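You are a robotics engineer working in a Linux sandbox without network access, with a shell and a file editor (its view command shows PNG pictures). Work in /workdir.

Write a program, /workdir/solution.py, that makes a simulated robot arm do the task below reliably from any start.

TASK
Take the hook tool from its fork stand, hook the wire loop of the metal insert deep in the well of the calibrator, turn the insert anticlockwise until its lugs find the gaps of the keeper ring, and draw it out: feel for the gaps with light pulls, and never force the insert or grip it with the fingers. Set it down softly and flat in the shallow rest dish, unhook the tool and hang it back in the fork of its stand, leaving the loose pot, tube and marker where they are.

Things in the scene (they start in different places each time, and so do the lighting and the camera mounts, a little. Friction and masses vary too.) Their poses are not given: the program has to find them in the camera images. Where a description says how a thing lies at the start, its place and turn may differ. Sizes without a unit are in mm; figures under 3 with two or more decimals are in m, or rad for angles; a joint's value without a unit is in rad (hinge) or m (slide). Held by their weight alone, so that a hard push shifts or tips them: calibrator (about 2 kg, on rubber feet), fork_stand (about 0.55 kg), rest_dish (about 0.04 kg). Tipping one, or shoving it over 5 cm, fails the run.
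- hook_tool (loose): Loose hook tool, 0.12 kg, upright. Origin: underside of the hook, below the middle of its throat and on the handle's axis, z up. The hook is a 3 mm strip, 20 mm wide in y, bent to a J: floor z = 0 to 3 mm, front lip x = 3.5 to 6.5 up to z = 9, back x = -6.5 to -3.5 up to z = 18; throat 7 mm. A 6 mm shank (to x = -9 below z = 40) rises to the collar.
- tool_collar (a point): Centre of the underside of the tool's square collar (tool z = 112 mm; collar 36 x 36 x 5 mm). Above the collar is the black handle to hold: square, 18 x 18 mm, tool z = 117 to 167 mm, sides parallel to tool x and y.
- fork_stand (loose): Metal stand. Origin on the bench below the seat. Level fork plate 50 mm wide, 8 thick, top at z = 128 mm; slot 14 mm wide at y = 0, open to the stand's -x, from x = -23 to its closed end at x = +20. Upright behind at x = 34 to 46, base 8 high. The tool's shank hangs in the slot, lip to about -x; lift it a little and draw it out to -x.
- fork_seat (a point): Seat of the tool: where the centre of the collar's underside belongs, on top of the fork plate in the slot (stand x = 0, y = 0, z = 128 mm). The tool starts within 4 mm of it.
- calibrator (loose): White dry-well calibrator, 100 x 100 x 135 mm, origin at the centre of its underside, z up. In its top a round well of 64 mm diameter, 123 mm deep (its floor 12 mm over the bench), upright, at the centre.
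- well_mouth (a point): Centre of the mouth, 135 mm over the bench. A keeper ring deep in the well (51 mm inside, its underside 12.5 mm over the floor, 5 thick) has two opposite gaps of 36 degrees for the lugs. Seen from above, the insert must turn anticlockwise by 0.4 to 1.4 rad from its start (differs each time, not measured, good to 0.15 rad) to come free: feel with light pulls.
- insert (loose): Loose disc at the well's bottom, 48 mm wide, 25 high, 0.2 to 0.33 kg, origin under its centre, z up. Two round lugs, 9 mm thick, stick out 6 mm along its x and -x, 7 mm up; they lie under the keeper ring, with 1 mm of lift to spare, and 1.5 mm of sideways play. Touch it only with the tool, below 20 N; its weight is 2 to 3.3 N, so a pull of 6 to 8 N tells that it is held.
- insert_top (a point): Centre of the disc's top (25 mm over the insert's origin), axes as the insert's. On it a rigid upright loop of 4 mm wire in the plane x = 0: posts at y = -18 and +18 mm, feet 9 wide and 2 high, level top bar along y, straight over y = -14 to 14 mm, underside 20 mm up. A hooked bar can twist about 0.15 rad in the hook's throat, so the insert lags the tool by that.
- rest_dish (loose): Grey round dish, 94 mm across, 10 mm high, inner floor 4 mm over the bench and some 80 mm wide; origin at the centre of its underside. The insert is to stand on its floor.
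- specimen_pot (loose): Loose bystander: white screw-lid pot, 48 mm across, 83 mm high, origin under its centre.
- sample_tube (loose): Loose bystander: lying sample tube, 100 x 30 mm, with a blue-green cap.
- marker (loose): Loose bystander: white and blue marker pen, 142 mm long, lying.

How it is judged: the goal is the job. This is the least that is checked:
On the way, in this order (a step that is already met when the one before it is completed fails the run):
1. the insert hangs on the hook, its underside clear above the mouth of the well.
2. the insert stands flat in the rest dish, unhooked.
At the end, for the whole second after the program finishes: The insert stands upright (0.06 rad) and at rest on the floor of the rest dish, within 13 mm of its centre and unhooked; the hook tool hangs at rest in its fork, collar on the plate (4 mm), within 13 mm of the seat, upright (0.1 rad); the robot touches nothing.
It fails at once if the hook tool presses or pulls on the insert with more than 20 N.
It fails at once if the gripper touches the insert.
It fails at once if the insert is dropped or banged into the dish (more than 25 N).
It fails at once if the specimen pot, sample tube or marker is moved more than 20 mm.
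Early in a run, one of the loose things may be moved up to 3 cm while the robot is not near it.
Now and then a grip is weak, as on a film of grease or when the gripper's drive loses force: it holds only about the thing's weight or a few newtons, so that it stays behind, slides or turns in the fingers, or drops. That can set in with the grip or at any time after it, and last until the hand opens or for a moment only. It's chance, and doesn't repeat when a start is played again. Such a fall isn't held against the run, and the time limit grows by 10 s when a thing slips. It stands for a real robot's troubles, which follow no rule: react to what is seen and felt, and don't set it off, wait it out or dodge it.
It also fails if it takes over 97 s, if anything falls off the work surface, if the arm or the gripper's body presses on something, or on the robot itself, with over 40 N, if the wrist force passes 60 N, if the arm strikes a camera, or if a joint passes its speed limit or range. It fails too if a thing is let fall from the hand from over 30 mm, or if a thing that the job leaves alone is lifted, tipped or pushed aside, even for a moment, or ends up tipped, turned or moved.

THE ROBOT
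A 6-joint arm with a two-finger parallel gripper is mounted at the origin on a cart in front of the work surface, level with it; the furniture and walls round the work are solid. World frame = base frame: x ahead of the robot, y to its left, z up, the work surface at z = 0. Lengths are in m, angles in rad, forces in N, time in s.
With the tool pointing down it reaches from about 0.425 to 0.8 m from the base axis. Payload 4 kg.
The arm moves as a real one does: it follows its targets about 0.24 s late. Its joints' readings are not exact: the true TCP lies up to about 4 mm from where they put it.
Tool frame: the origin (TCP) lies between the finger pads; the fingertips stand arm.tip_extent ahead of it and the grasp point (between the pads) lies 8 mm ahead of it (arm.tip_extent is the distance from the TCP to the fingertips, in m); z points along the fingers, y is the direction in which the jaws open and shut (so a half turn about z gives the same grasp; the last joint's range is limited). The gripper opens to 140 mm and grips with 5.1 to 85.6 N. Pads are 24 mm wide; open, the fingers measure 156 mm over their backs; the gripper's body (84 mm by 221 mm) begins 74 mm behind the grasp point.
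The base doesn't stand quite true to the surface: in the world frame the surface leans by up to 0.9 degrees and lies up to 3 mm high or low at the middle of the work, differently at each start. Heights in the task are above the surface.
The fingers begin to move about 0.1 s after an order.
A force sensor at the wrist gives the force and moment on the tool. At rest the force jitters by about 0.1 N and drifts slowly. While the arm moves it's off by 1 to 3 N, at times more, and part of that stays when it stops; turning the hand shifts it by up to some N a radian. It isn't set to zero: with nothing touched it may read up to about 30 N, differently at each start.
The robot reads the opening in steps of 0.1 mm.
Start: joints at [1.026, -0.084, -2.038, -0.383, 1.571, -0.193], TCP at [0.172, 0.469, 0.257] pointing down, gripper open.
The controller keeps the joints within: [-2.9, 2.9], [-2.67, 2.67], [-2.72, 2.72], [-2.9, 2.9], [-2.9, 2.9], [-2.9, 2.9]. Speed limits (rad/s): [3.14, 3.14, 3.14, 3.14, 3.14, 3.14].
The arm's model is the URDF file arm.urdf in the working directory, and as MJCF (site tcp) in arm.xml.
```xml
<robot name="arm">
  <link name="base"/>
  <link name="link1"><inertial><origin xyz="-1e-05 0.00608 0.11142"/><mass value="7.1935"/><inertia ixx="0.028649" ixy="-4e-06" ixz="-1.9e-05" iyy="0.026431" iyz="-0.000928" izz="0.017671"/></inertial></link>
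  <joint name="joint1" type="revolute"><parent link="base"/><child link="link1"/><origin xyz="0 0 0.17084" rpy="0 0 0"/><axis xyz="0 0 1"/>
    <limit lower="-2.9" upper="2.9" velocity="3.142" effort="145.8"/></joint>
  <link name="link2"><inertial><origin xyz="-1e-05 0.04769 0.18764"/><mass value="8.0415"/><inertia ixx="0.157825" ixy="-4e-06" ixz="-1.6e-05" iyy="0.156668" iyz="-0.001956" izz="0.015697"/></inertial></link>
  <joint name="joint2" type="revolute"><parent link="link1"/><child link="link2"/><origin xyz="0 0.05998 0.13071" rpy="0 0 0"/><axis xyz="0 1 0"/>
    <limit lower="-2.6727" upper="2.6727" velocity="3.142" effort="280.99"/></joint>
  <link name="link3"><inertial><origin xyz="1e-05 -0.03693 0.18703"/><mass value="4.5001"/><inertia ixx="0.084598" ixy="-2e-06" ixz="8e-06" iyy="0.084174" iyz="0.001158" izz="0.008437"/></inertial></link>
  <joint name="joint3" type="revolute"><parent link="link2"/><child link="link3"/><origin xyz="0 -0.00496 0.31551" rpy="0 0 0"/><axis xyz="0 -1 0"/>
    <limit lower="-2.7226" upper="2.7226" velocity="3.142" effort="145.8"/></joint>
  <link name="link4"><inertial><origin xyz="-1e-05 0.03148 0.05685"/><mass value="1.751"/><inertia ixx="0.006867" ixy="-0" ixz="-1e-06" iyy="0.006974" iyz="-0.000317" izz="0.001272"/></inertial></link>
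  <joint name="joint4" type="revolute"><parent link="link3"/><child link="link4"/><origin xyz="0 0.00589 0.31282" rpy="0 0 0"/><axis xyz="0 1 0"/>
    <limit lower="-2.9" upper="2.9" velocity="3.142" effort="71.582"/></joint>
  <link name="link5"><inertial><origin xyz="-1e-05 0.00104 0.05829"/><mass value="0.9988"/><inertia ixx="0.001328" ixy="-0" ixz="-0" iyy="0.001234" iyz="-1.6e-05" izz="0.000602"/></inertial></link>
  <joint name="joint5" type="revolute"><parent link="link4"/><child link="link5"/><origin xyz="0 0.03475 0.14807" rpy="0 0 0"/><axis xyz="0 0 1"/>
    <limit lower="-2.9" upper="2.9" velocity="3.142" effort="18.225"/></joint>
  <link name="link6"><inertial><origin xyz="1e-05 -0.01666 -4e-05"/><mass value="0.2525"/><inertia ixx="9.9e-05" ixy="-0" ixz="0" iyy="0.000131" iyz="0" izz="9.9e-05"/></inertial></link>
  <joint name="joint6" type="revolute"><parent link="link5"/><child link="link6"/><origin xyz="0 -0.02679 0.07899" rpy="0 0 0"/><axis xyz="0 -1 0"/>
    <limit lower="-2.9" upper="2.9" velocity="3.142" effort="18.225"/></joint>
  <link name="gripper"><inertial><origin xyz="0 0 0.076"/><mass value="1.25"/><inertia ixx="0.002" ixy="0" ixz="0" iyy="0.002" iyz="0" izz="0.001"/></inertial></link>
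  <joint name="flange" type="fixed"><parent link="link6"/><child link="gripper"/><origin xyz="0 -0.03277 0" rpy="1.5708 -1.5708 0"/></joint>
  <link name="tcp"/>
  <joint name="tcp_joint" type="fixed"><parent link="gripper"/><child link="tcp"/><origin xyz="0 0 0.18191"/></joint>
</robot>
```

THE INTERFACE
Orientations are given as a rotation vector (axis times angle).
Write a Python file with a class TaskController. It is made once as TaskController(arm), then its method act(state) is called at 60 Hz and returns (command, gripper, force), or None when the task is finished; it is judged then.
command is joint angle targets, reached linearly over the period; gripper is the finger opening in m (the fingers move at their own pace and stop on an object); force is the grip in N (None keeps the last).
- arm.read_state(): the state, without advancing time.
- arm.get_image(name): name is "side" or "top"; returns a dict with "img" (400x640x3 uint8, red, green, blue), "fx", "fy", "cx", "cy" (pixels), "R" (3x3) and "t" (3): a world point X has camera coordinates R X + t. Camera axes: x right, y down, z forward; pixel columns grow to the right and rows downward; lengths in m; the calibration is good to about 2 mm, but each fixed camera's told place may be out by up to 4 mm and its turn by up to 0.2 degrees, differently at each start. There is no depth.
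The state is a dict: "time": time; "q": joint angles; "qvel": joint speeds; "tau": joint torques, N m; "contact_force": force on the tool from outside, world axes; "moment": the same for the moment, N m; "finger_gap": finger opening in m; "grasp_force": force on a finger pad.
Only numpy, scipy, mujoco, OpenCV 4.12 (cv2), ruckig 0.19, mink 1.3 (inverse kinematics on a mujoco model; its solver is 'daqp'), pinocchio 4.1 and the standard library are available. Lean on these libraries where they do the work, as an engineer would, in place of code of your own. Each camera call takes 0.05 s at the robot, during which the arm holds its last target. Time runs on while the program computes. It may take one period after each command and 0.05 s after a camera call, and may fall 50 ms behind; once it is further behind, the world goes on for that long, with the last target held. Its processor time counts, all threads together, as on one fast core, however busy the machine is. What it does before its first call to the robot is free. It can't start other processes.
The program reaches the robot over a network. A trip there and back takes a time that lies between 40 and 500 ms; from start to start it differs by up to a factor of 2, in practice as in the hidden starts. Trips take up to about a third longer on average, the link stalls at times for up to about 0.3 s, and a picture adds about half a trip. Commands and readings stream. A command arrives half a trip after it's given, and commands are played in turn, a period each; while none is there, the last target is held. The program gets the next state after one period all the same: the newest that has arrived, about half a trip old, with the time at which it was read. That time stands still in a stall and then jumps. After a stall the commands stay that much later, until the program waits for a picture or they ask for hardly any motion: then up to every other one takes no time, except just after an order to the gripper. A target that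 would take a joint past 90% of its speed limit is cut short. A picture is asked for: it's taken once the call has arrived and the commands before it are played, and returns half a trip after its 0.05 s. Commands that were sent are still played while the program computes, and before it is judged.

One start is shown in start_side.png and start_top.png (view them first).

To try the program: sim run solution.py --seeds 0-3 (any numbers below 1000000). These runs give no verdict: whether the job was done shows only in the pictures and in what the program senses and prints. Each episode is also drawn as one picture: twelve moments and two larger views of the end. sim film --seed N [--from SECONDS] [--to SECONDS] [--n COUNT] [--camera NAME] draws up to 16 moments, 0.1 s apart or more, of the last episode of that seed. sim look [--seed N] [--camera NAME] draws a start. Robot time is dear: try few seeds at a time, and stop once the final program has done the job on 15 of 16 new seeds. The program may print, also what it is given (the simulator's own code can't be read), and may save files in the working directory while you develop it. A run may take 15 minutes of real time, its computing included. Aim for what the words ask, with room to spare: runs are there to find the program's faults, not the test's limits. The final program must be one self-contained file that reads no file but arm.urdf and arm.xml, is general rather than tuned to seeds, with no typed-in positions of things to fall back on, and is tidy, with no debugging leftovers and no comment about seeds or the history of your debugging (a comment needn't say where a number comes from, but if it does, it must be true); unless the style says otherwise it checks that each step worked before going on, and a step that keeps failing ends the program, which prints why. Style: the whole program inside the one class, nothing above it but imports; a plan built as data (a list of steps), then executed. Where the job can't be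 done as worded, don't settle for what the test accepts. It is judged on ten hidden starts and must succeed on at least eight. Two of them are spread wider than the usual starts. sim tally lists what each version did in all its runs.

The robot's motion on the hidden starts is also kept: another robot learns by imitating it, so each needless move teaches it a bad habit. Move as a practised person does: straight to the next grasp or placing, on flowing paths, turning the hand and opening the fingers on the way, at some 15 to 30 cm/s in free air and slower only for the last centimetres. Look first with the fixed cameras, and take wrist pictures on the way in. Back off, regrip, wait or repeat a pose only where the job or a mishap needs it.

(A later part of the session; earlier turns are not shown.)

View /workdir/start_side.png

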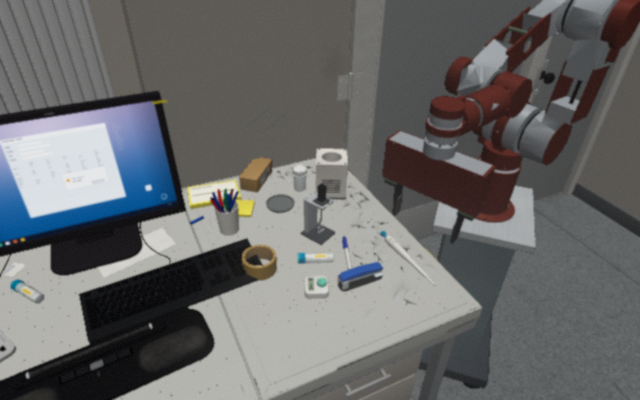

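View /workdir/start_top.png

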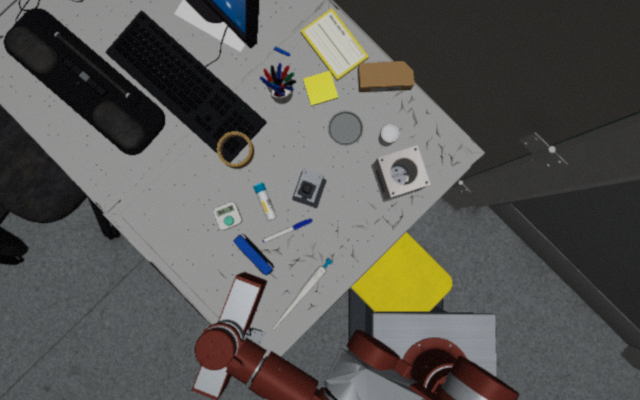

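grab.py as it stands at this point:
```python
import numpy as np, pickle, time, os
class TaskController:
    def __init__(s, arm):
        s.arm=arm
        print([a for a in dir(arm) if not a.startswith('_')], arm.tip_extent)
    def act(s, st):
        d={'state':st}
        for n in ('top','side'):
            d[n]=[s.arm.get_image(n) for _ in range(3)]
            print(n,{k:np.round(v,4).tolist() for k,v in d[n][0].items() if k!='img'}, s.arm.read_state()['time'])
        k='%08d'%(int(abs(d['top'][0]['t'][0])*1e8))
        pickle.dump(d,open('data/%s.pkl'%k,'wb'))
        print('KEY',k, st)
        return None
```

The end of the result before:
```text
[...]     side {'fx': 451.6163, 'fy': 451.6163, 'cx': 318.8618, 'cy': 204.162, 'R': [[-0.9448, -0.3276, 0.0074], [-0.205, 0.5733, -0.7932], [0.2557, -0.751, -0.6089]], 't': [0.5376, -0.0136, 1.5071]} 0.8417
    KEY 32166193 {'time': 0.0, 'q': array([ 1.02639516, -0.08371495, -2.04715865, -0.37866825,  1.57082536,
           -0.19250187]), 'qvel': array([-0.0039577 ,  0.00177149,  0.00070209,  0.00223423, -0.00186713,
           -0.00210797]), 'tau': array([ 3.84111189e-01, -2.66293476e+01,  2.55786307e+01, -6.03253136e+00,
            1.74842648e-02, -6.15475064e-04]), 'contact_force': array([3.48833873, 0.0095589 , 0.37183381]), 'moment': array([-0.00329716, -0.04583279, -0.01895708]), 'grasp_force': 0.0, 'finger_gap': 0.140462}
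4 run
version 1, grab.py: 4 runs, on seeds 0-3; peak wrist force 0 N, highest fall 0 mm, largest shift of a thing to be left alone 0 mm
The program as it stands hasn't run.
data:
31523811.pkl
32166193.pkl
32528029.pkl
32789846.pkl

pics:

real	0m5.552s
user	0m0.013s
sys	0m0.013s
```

```bash
cd /workdir; mv data/32528029.pkl data/s0.pkl; mv data/31523811.pkl data/s1.pkl; mv data/32789846.pkl data/s2.pkl; mv data/32166193.pkl data/s3.pkl
sim run grab.py --seeds 4-15 > g.log; python3 - <<'E'
import re,os
t=open('g.log').read()
for s,k in re.findall(r'seed (\d+): ran.*?KEY (\d+)',t,re.S): os.rename(f'data/{k}.pkl',f'data/s{s}.pkl')
import pickle,cv2,numpy as np
for cam,box in (('top',(220,60,480,290)),('side',(190,110,450,320))):
    ims=[]
    for s in range(16):
        d=pickle.load(open(f'data/s{s}.pkl','rb'))
        im=d[cam][0]['img'][box[1]:box[3],box[0]:box[2],::-1]
        ims.append(cv2.resize(im,None,fx=1.8,fy=1.8,interpolation=cv2.INTER_CUBIC))
    cv2.imwrite(f'pics/all_{cam}.png',np.vstack([np.hstack(ims[i:i+4]) for i in range(0,16,4)]))
E
grep 'ran (' g.log
```

View /workdir/pics/all_top.png

View /workdir/pics/all_side.png

```text
seed 4: ran (2.22 s)
seed 5: ran (2.69 s)
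seed 6: ran (2.68 s)
seed 7: ran (2.16 s)
seed 8: ran (2.49 s)
seed 9: ran (2.62 s)
seed 10: ran (2.53 s)
seed 11: ran (2.14 s)
seed 12: ran (2.46 s)
seed 13: ran (2.33 s)
seed 14: ran (2.13 s)
seed 15: ran (2.56 s)
```

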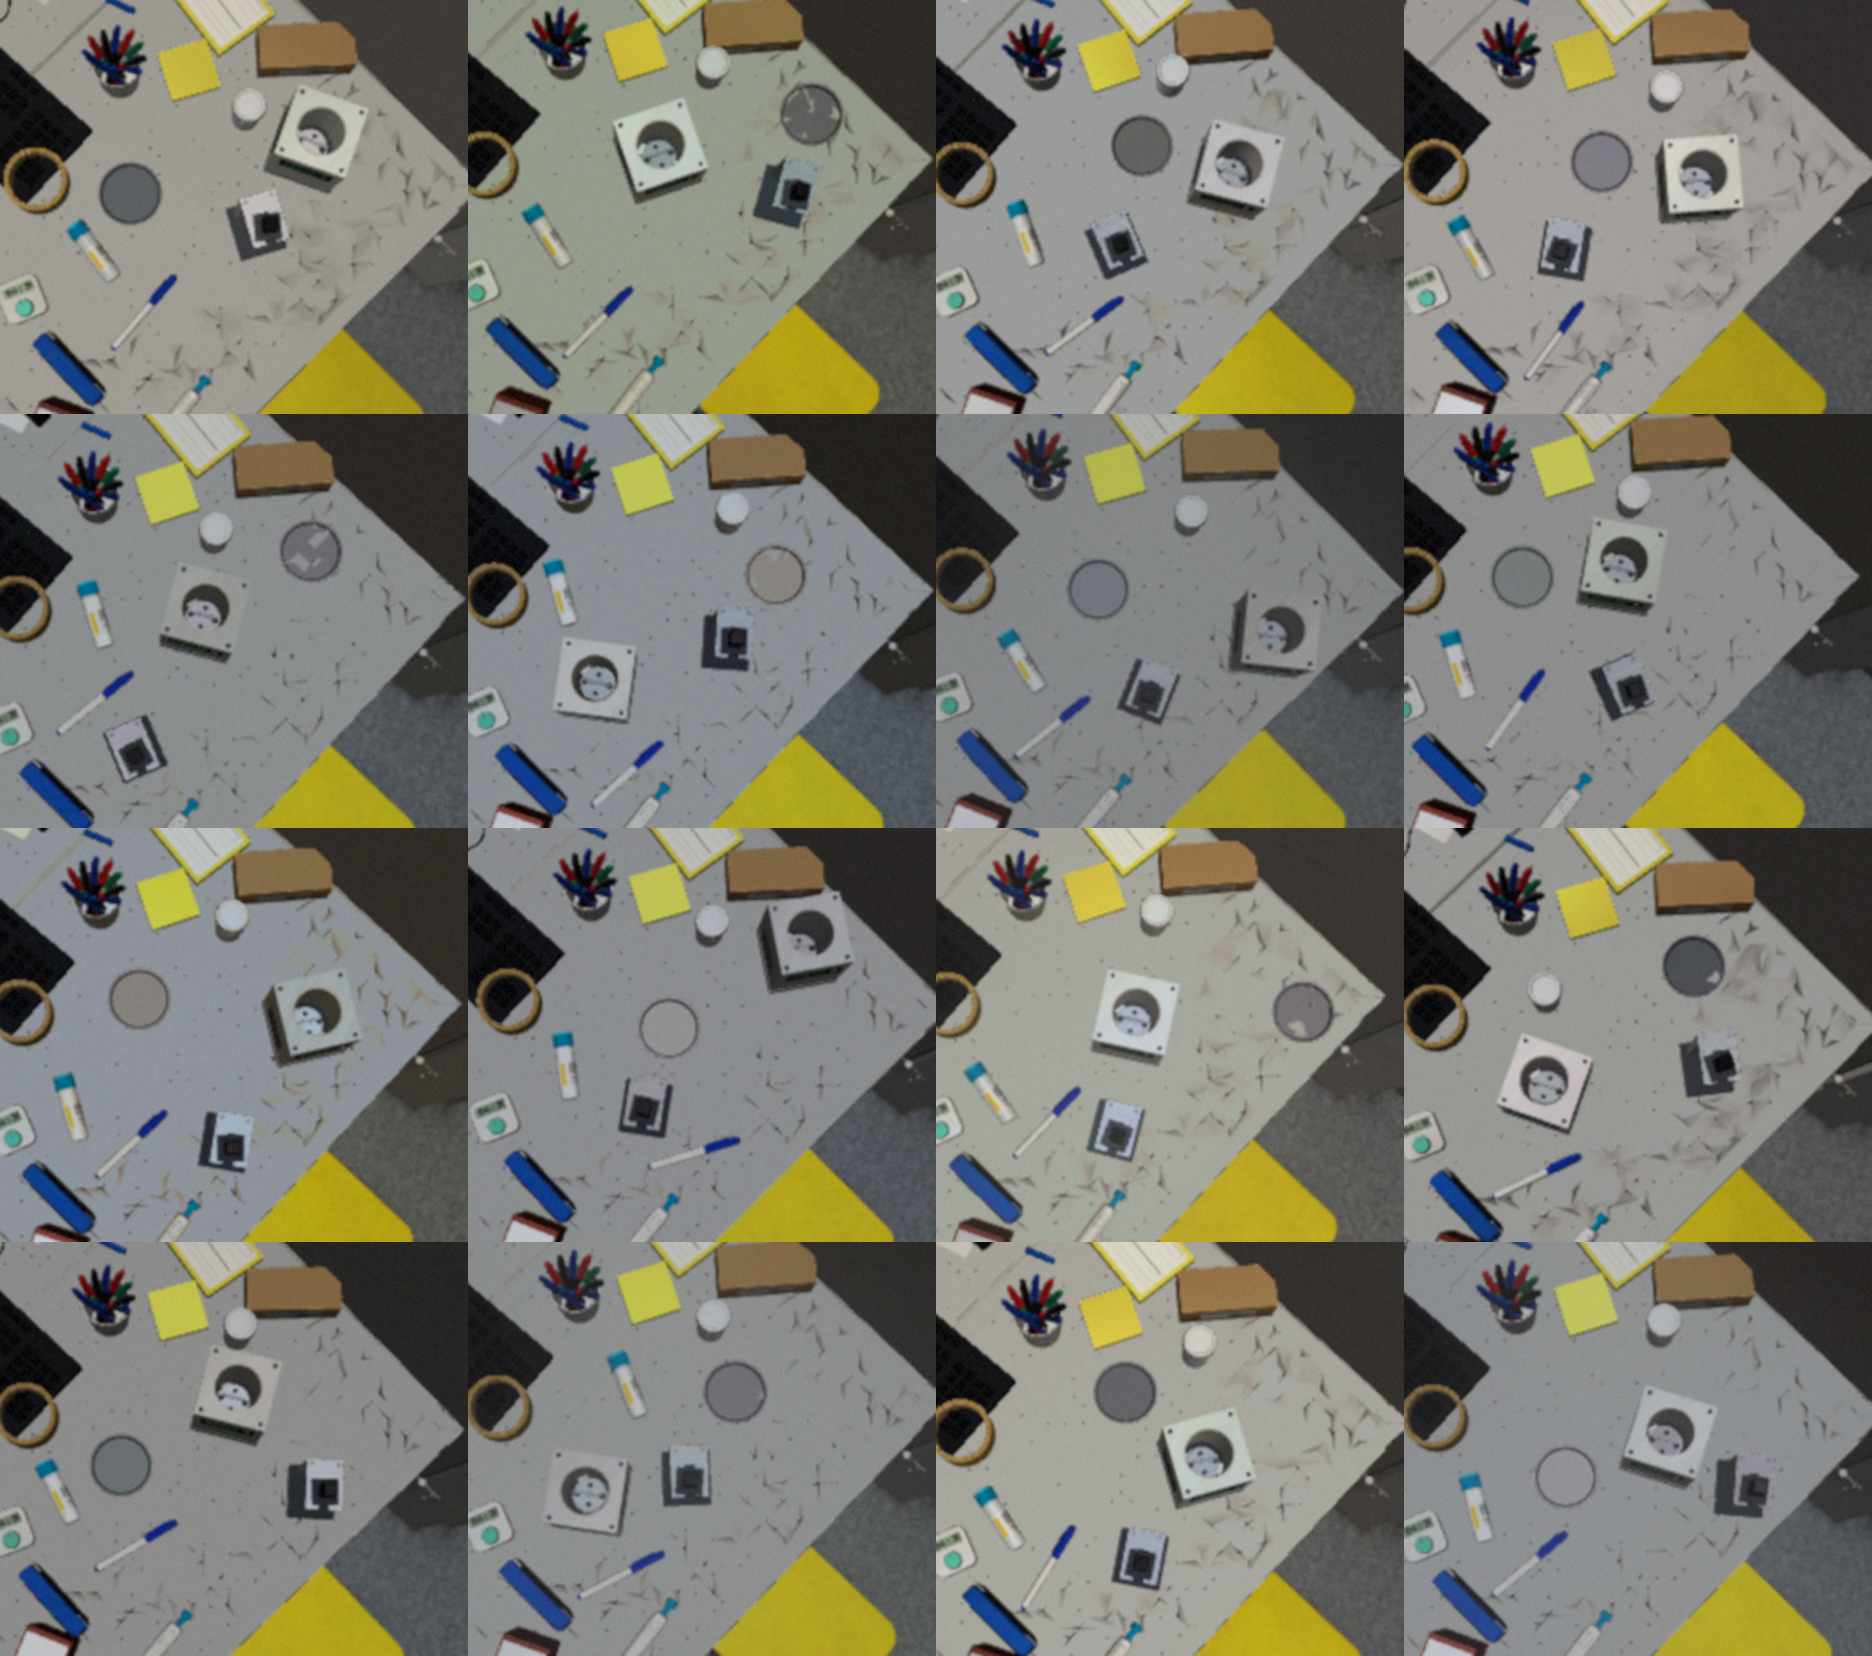

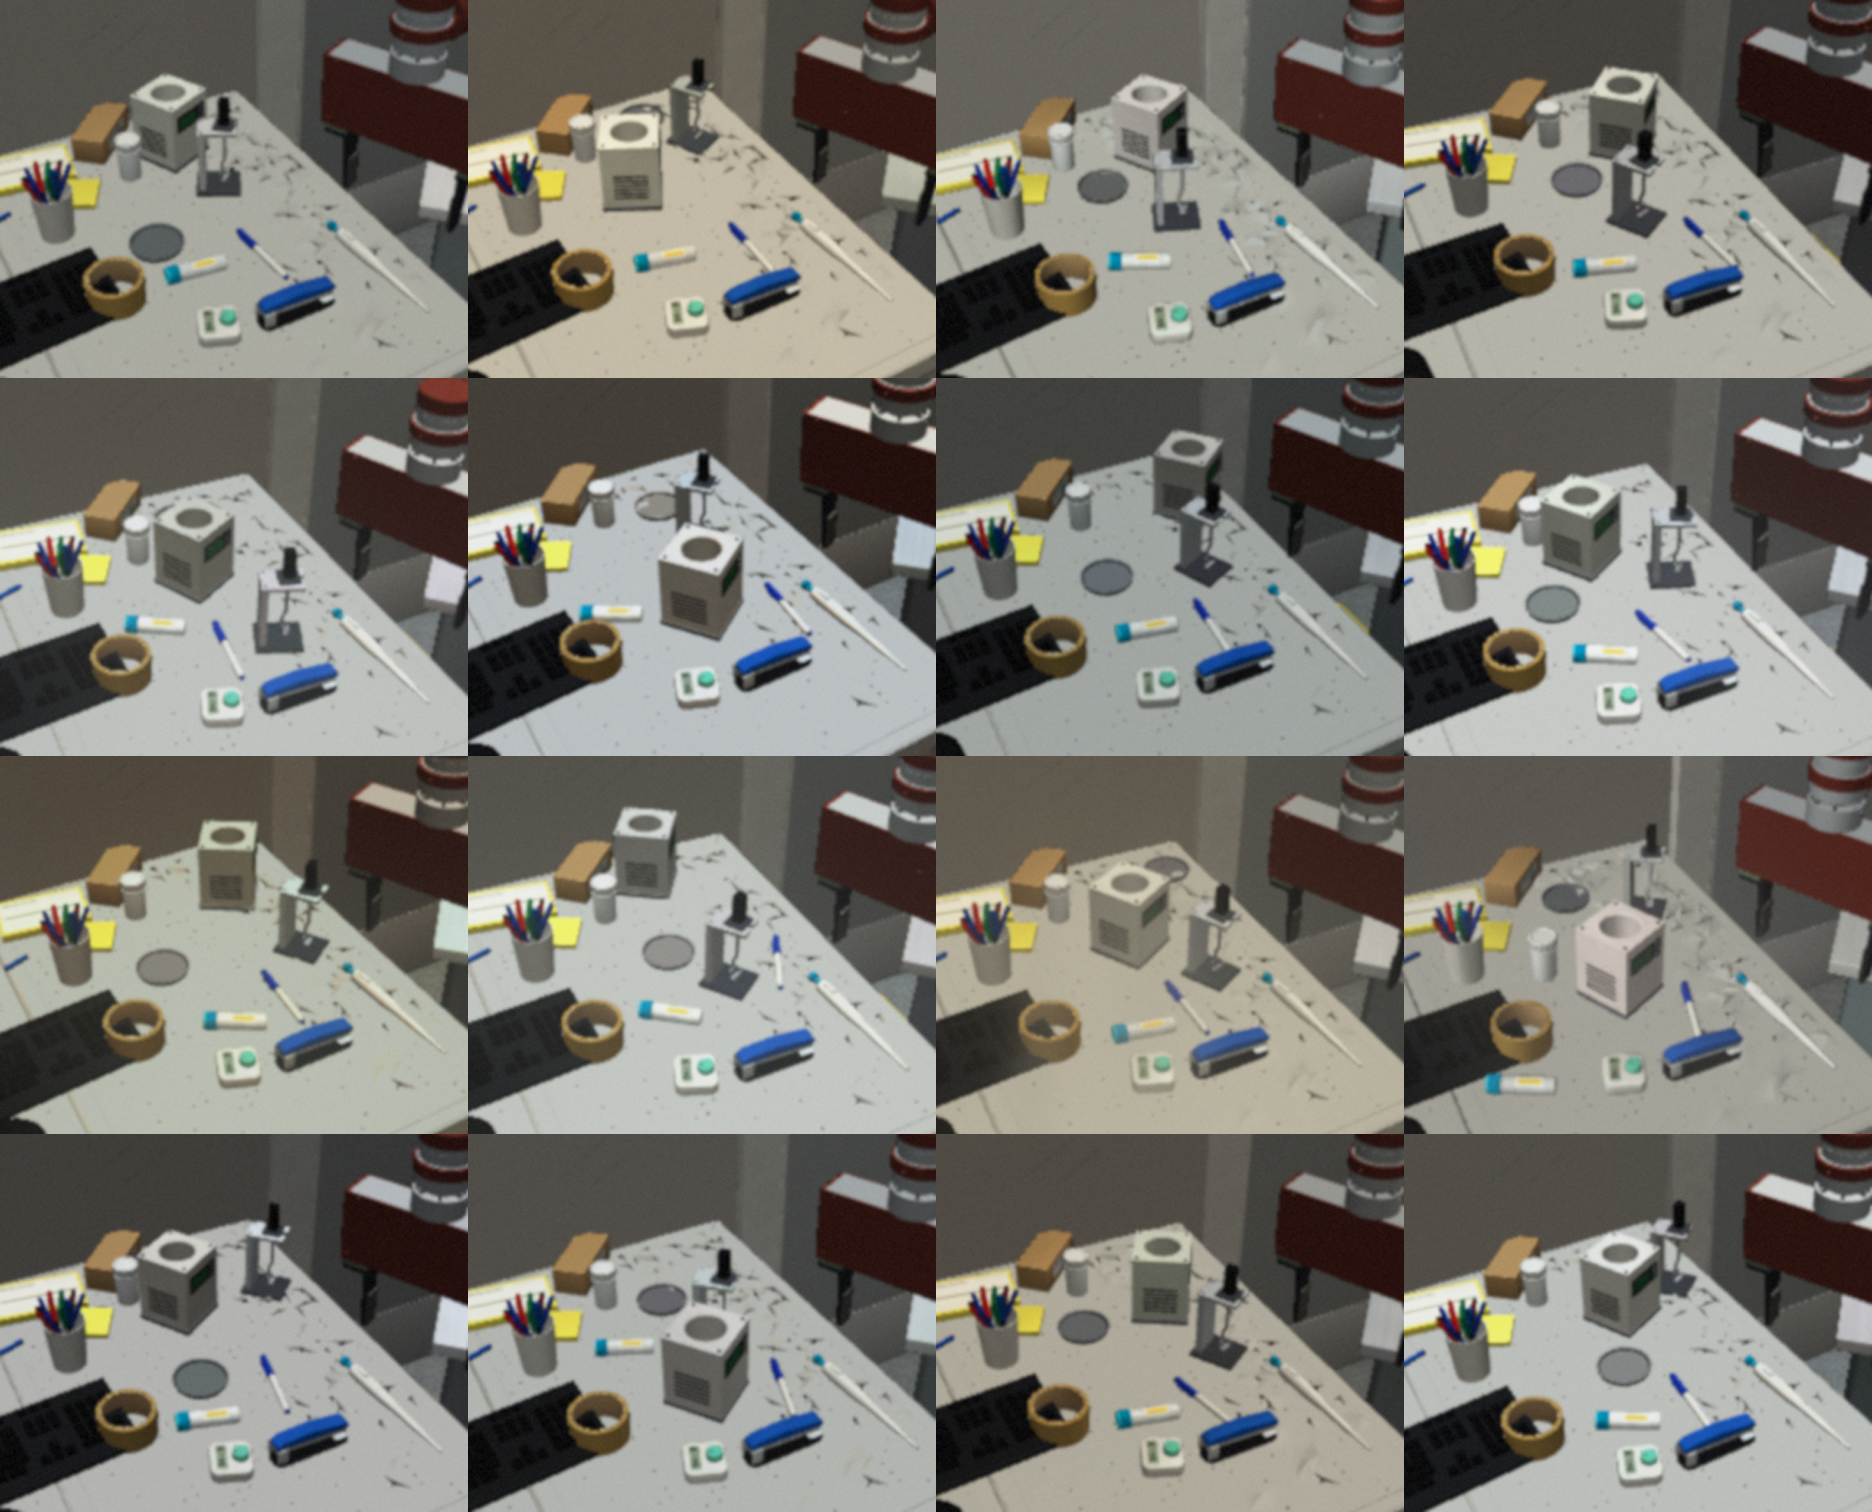

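```bash
cd /workdir; cat > u.py <<'E'
import pickle,cv2,numpy as np
def load(s): return pickle.load(open(f'data/s{s}.pkl','rb'))
def proj(c,X):
    Y=np.asarray(X)@np.asarray(c['R']).T+c['t']
    return np.stack([c['fx']*Y[...,0]/Y[...,2]+c['cx'],c['fy']*Y[...,1]/Y[...,2]+c['cy']],-1)
def back(c,uv,z):
    R=np.asarray(c['R']);o=-R.T@c['t'];d=R.T@np.array([(uv[0]-c['cx'])/c['fx'],(uv[1]-c['cy'])/c['fy'],1])
    return o+d*(z-o[2])/d[2]
def tile(ims,n):
    ims=list(ims)
    while len(ims)%n: ims.append(ims[0]*0)
    return np.vstack([np.hstack(ims[i:i+n]) for i in range(0,len(ims),n)])
cal=[(321,131),(660,145),(1238,163),(1703,172),(205,604),(595,680),(1280,629),(1625,560),(318,1012),(810,931),(1137,1011),(1544,1081),(238,1387),(585,1491),(1209,1454),(1670,1431)]
han=[(269,224),(800,190),(1121,243),(1565,250),(134,755),(736,638),(1149,694),(1636,690),(231,1148),(645,1108),(1117,1137),(1723,1063),(326,1490),(690,1478),(1141,1562),(1756,1487)]
f=lambda L:[((u-468*(i%4))/1.8+220,(v-414*(i//4))/1.8+60) for i,(u,v) in enumerate(L)]
cal=f(cal);han=f(han)
E
python3 - <<'E'
from u import *
A=[];B=[];C=[];D=[]
for s in range(16):
    d=load(s);c=d['top'][0];im=np.mean([x['img'] for x in d['top']],0).astype(np.float32)[...,::-1].copy()
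    c2=d['side'][0];im2=np.mean([x['img'] for x in d['side']],0).astype(np.float32)[...,::-1].copy()
    P=back(c,cal[s],.135);H=back(c,han[s],.183)
    print(s,P.round(3),H.round(3),(-np.array(c['R']).T@c['t']).round(3),(-np.array(c2['R']).T@c2['t']).round(3),np.std(d['top'][0]['img'].astype(float)-d['top'][1]['img'])/1.41)
    def crop(im,p,n):
        x=cv2.getRectSubPix(im,(n,n),(round(p[0])+.5,round(p[1])+.5));x=cv2.resize(x,(440,440),interpolation=cv2.INTER_CUBIC)
        return np.clip(x*250/x.max(),0,255).astype(np.uint8)
    A.append(crop(im,cal[s],40));B.append(crop(im,han[s],56));C.append(crop(im2,proj(c2,H-[0,0,.09]),80));D.append(crop(im2,proj(c2,P-[0,0,.06]),80))
for n,x in zip('ABCD',(A,B,C,D)): cv2.imwrite(f'pics/{n}.png',tile(x,4))
E
```

View /workdir/pics/A.png

View /workdir/pics/B.png

View /workdir/pics/C.png

```text
0 [0.626 0.122 0.135] [0.495 0.198 0.183] [0.357 0.318 1.416] [0.134 1.317 0.903] 1.8534777593075336
1 [0.576 0.275 0.135] [0.507 0.098 0.183] [0.376 0.319 1.412] [0.163 1.33  0.917] 1.9109188720885668
2 [0.561 0.129 0.135] [0.452 0.291 0.183] [0.339 0.296 1.436] [0.153 1.313 0.919] 1.8621019579240643
3 [0.547 0.138 0.135] [0.44  0.325 0.183] [0.337 0.305 1.429] [0.12  1.316 0.903] 1.882655671978038
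4 [0.552 0.257 0.135] [0.355 0.356 0.183] [0.372 0.321 1.412] [0.149 1.334 0.919] 1.9075035521044135
5 [0.434 0.368 0.135] [0.482 0.18  0.183] [0.333 0.299 1.438] [0.164 1.308 0.911] 1.9303769407298126
6 [0.498 0.07  0.135] [0.404 0.247 0.183] [0.357 0.295 1.438] [0.147 1.314 0.924] 1.8773715635724502
7 [0.577 0.219 0.135] [0.401 0.212 0.183] [0.35  0.312 1.407] [0.129 1.293 0.895] 1.9247963986212202
8 [0.543 0.1   0.135] [0.361 0.228 0.183] [0.34  0.327 1.428] [0.167 1.335 0.907] 1.90426806642234
9 [0.659 0.095 0.135] [0.411 0.318 0.183] [0.343 0.319 1.436] [0.161 1.309 0.897] 1.9134823404638068
10 [0.54  0.247 0.135] [0.369 0.281 0.183] [0.361 0.306 1.443] [0.158 1.337 0.901] 1.7783811498486182
11 [0.462 0.356 0.135] [0.482 0.126 0.183] [0.328 0.322 1.404] [0.133 1.326 0.885] 1.9006022408050725
12 [0.599 0.218 0.135] [0.455 0.103 0.183] [0.326 0.319 1.439] [0.148 1.316 0.902] 1.9226335937607544
13 [0.448 0.39  0.135] [0.459 0.252 0.183] [0.371 0.296 1.416] [0.169 1.301 0.901] 1.8115931578517992
14 [0.512 0.179 0.135] [0.369 0.275 0.183] [0.324 0.319 1.407] [0.161 1.343 0.888] 1.8527557628145828
15 [0.531 0.189 0.135] [0.451 0.086 0.183] [0.333 0.285 1.403] [0.166 1.295 0.916] 1.8108193898645506
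```

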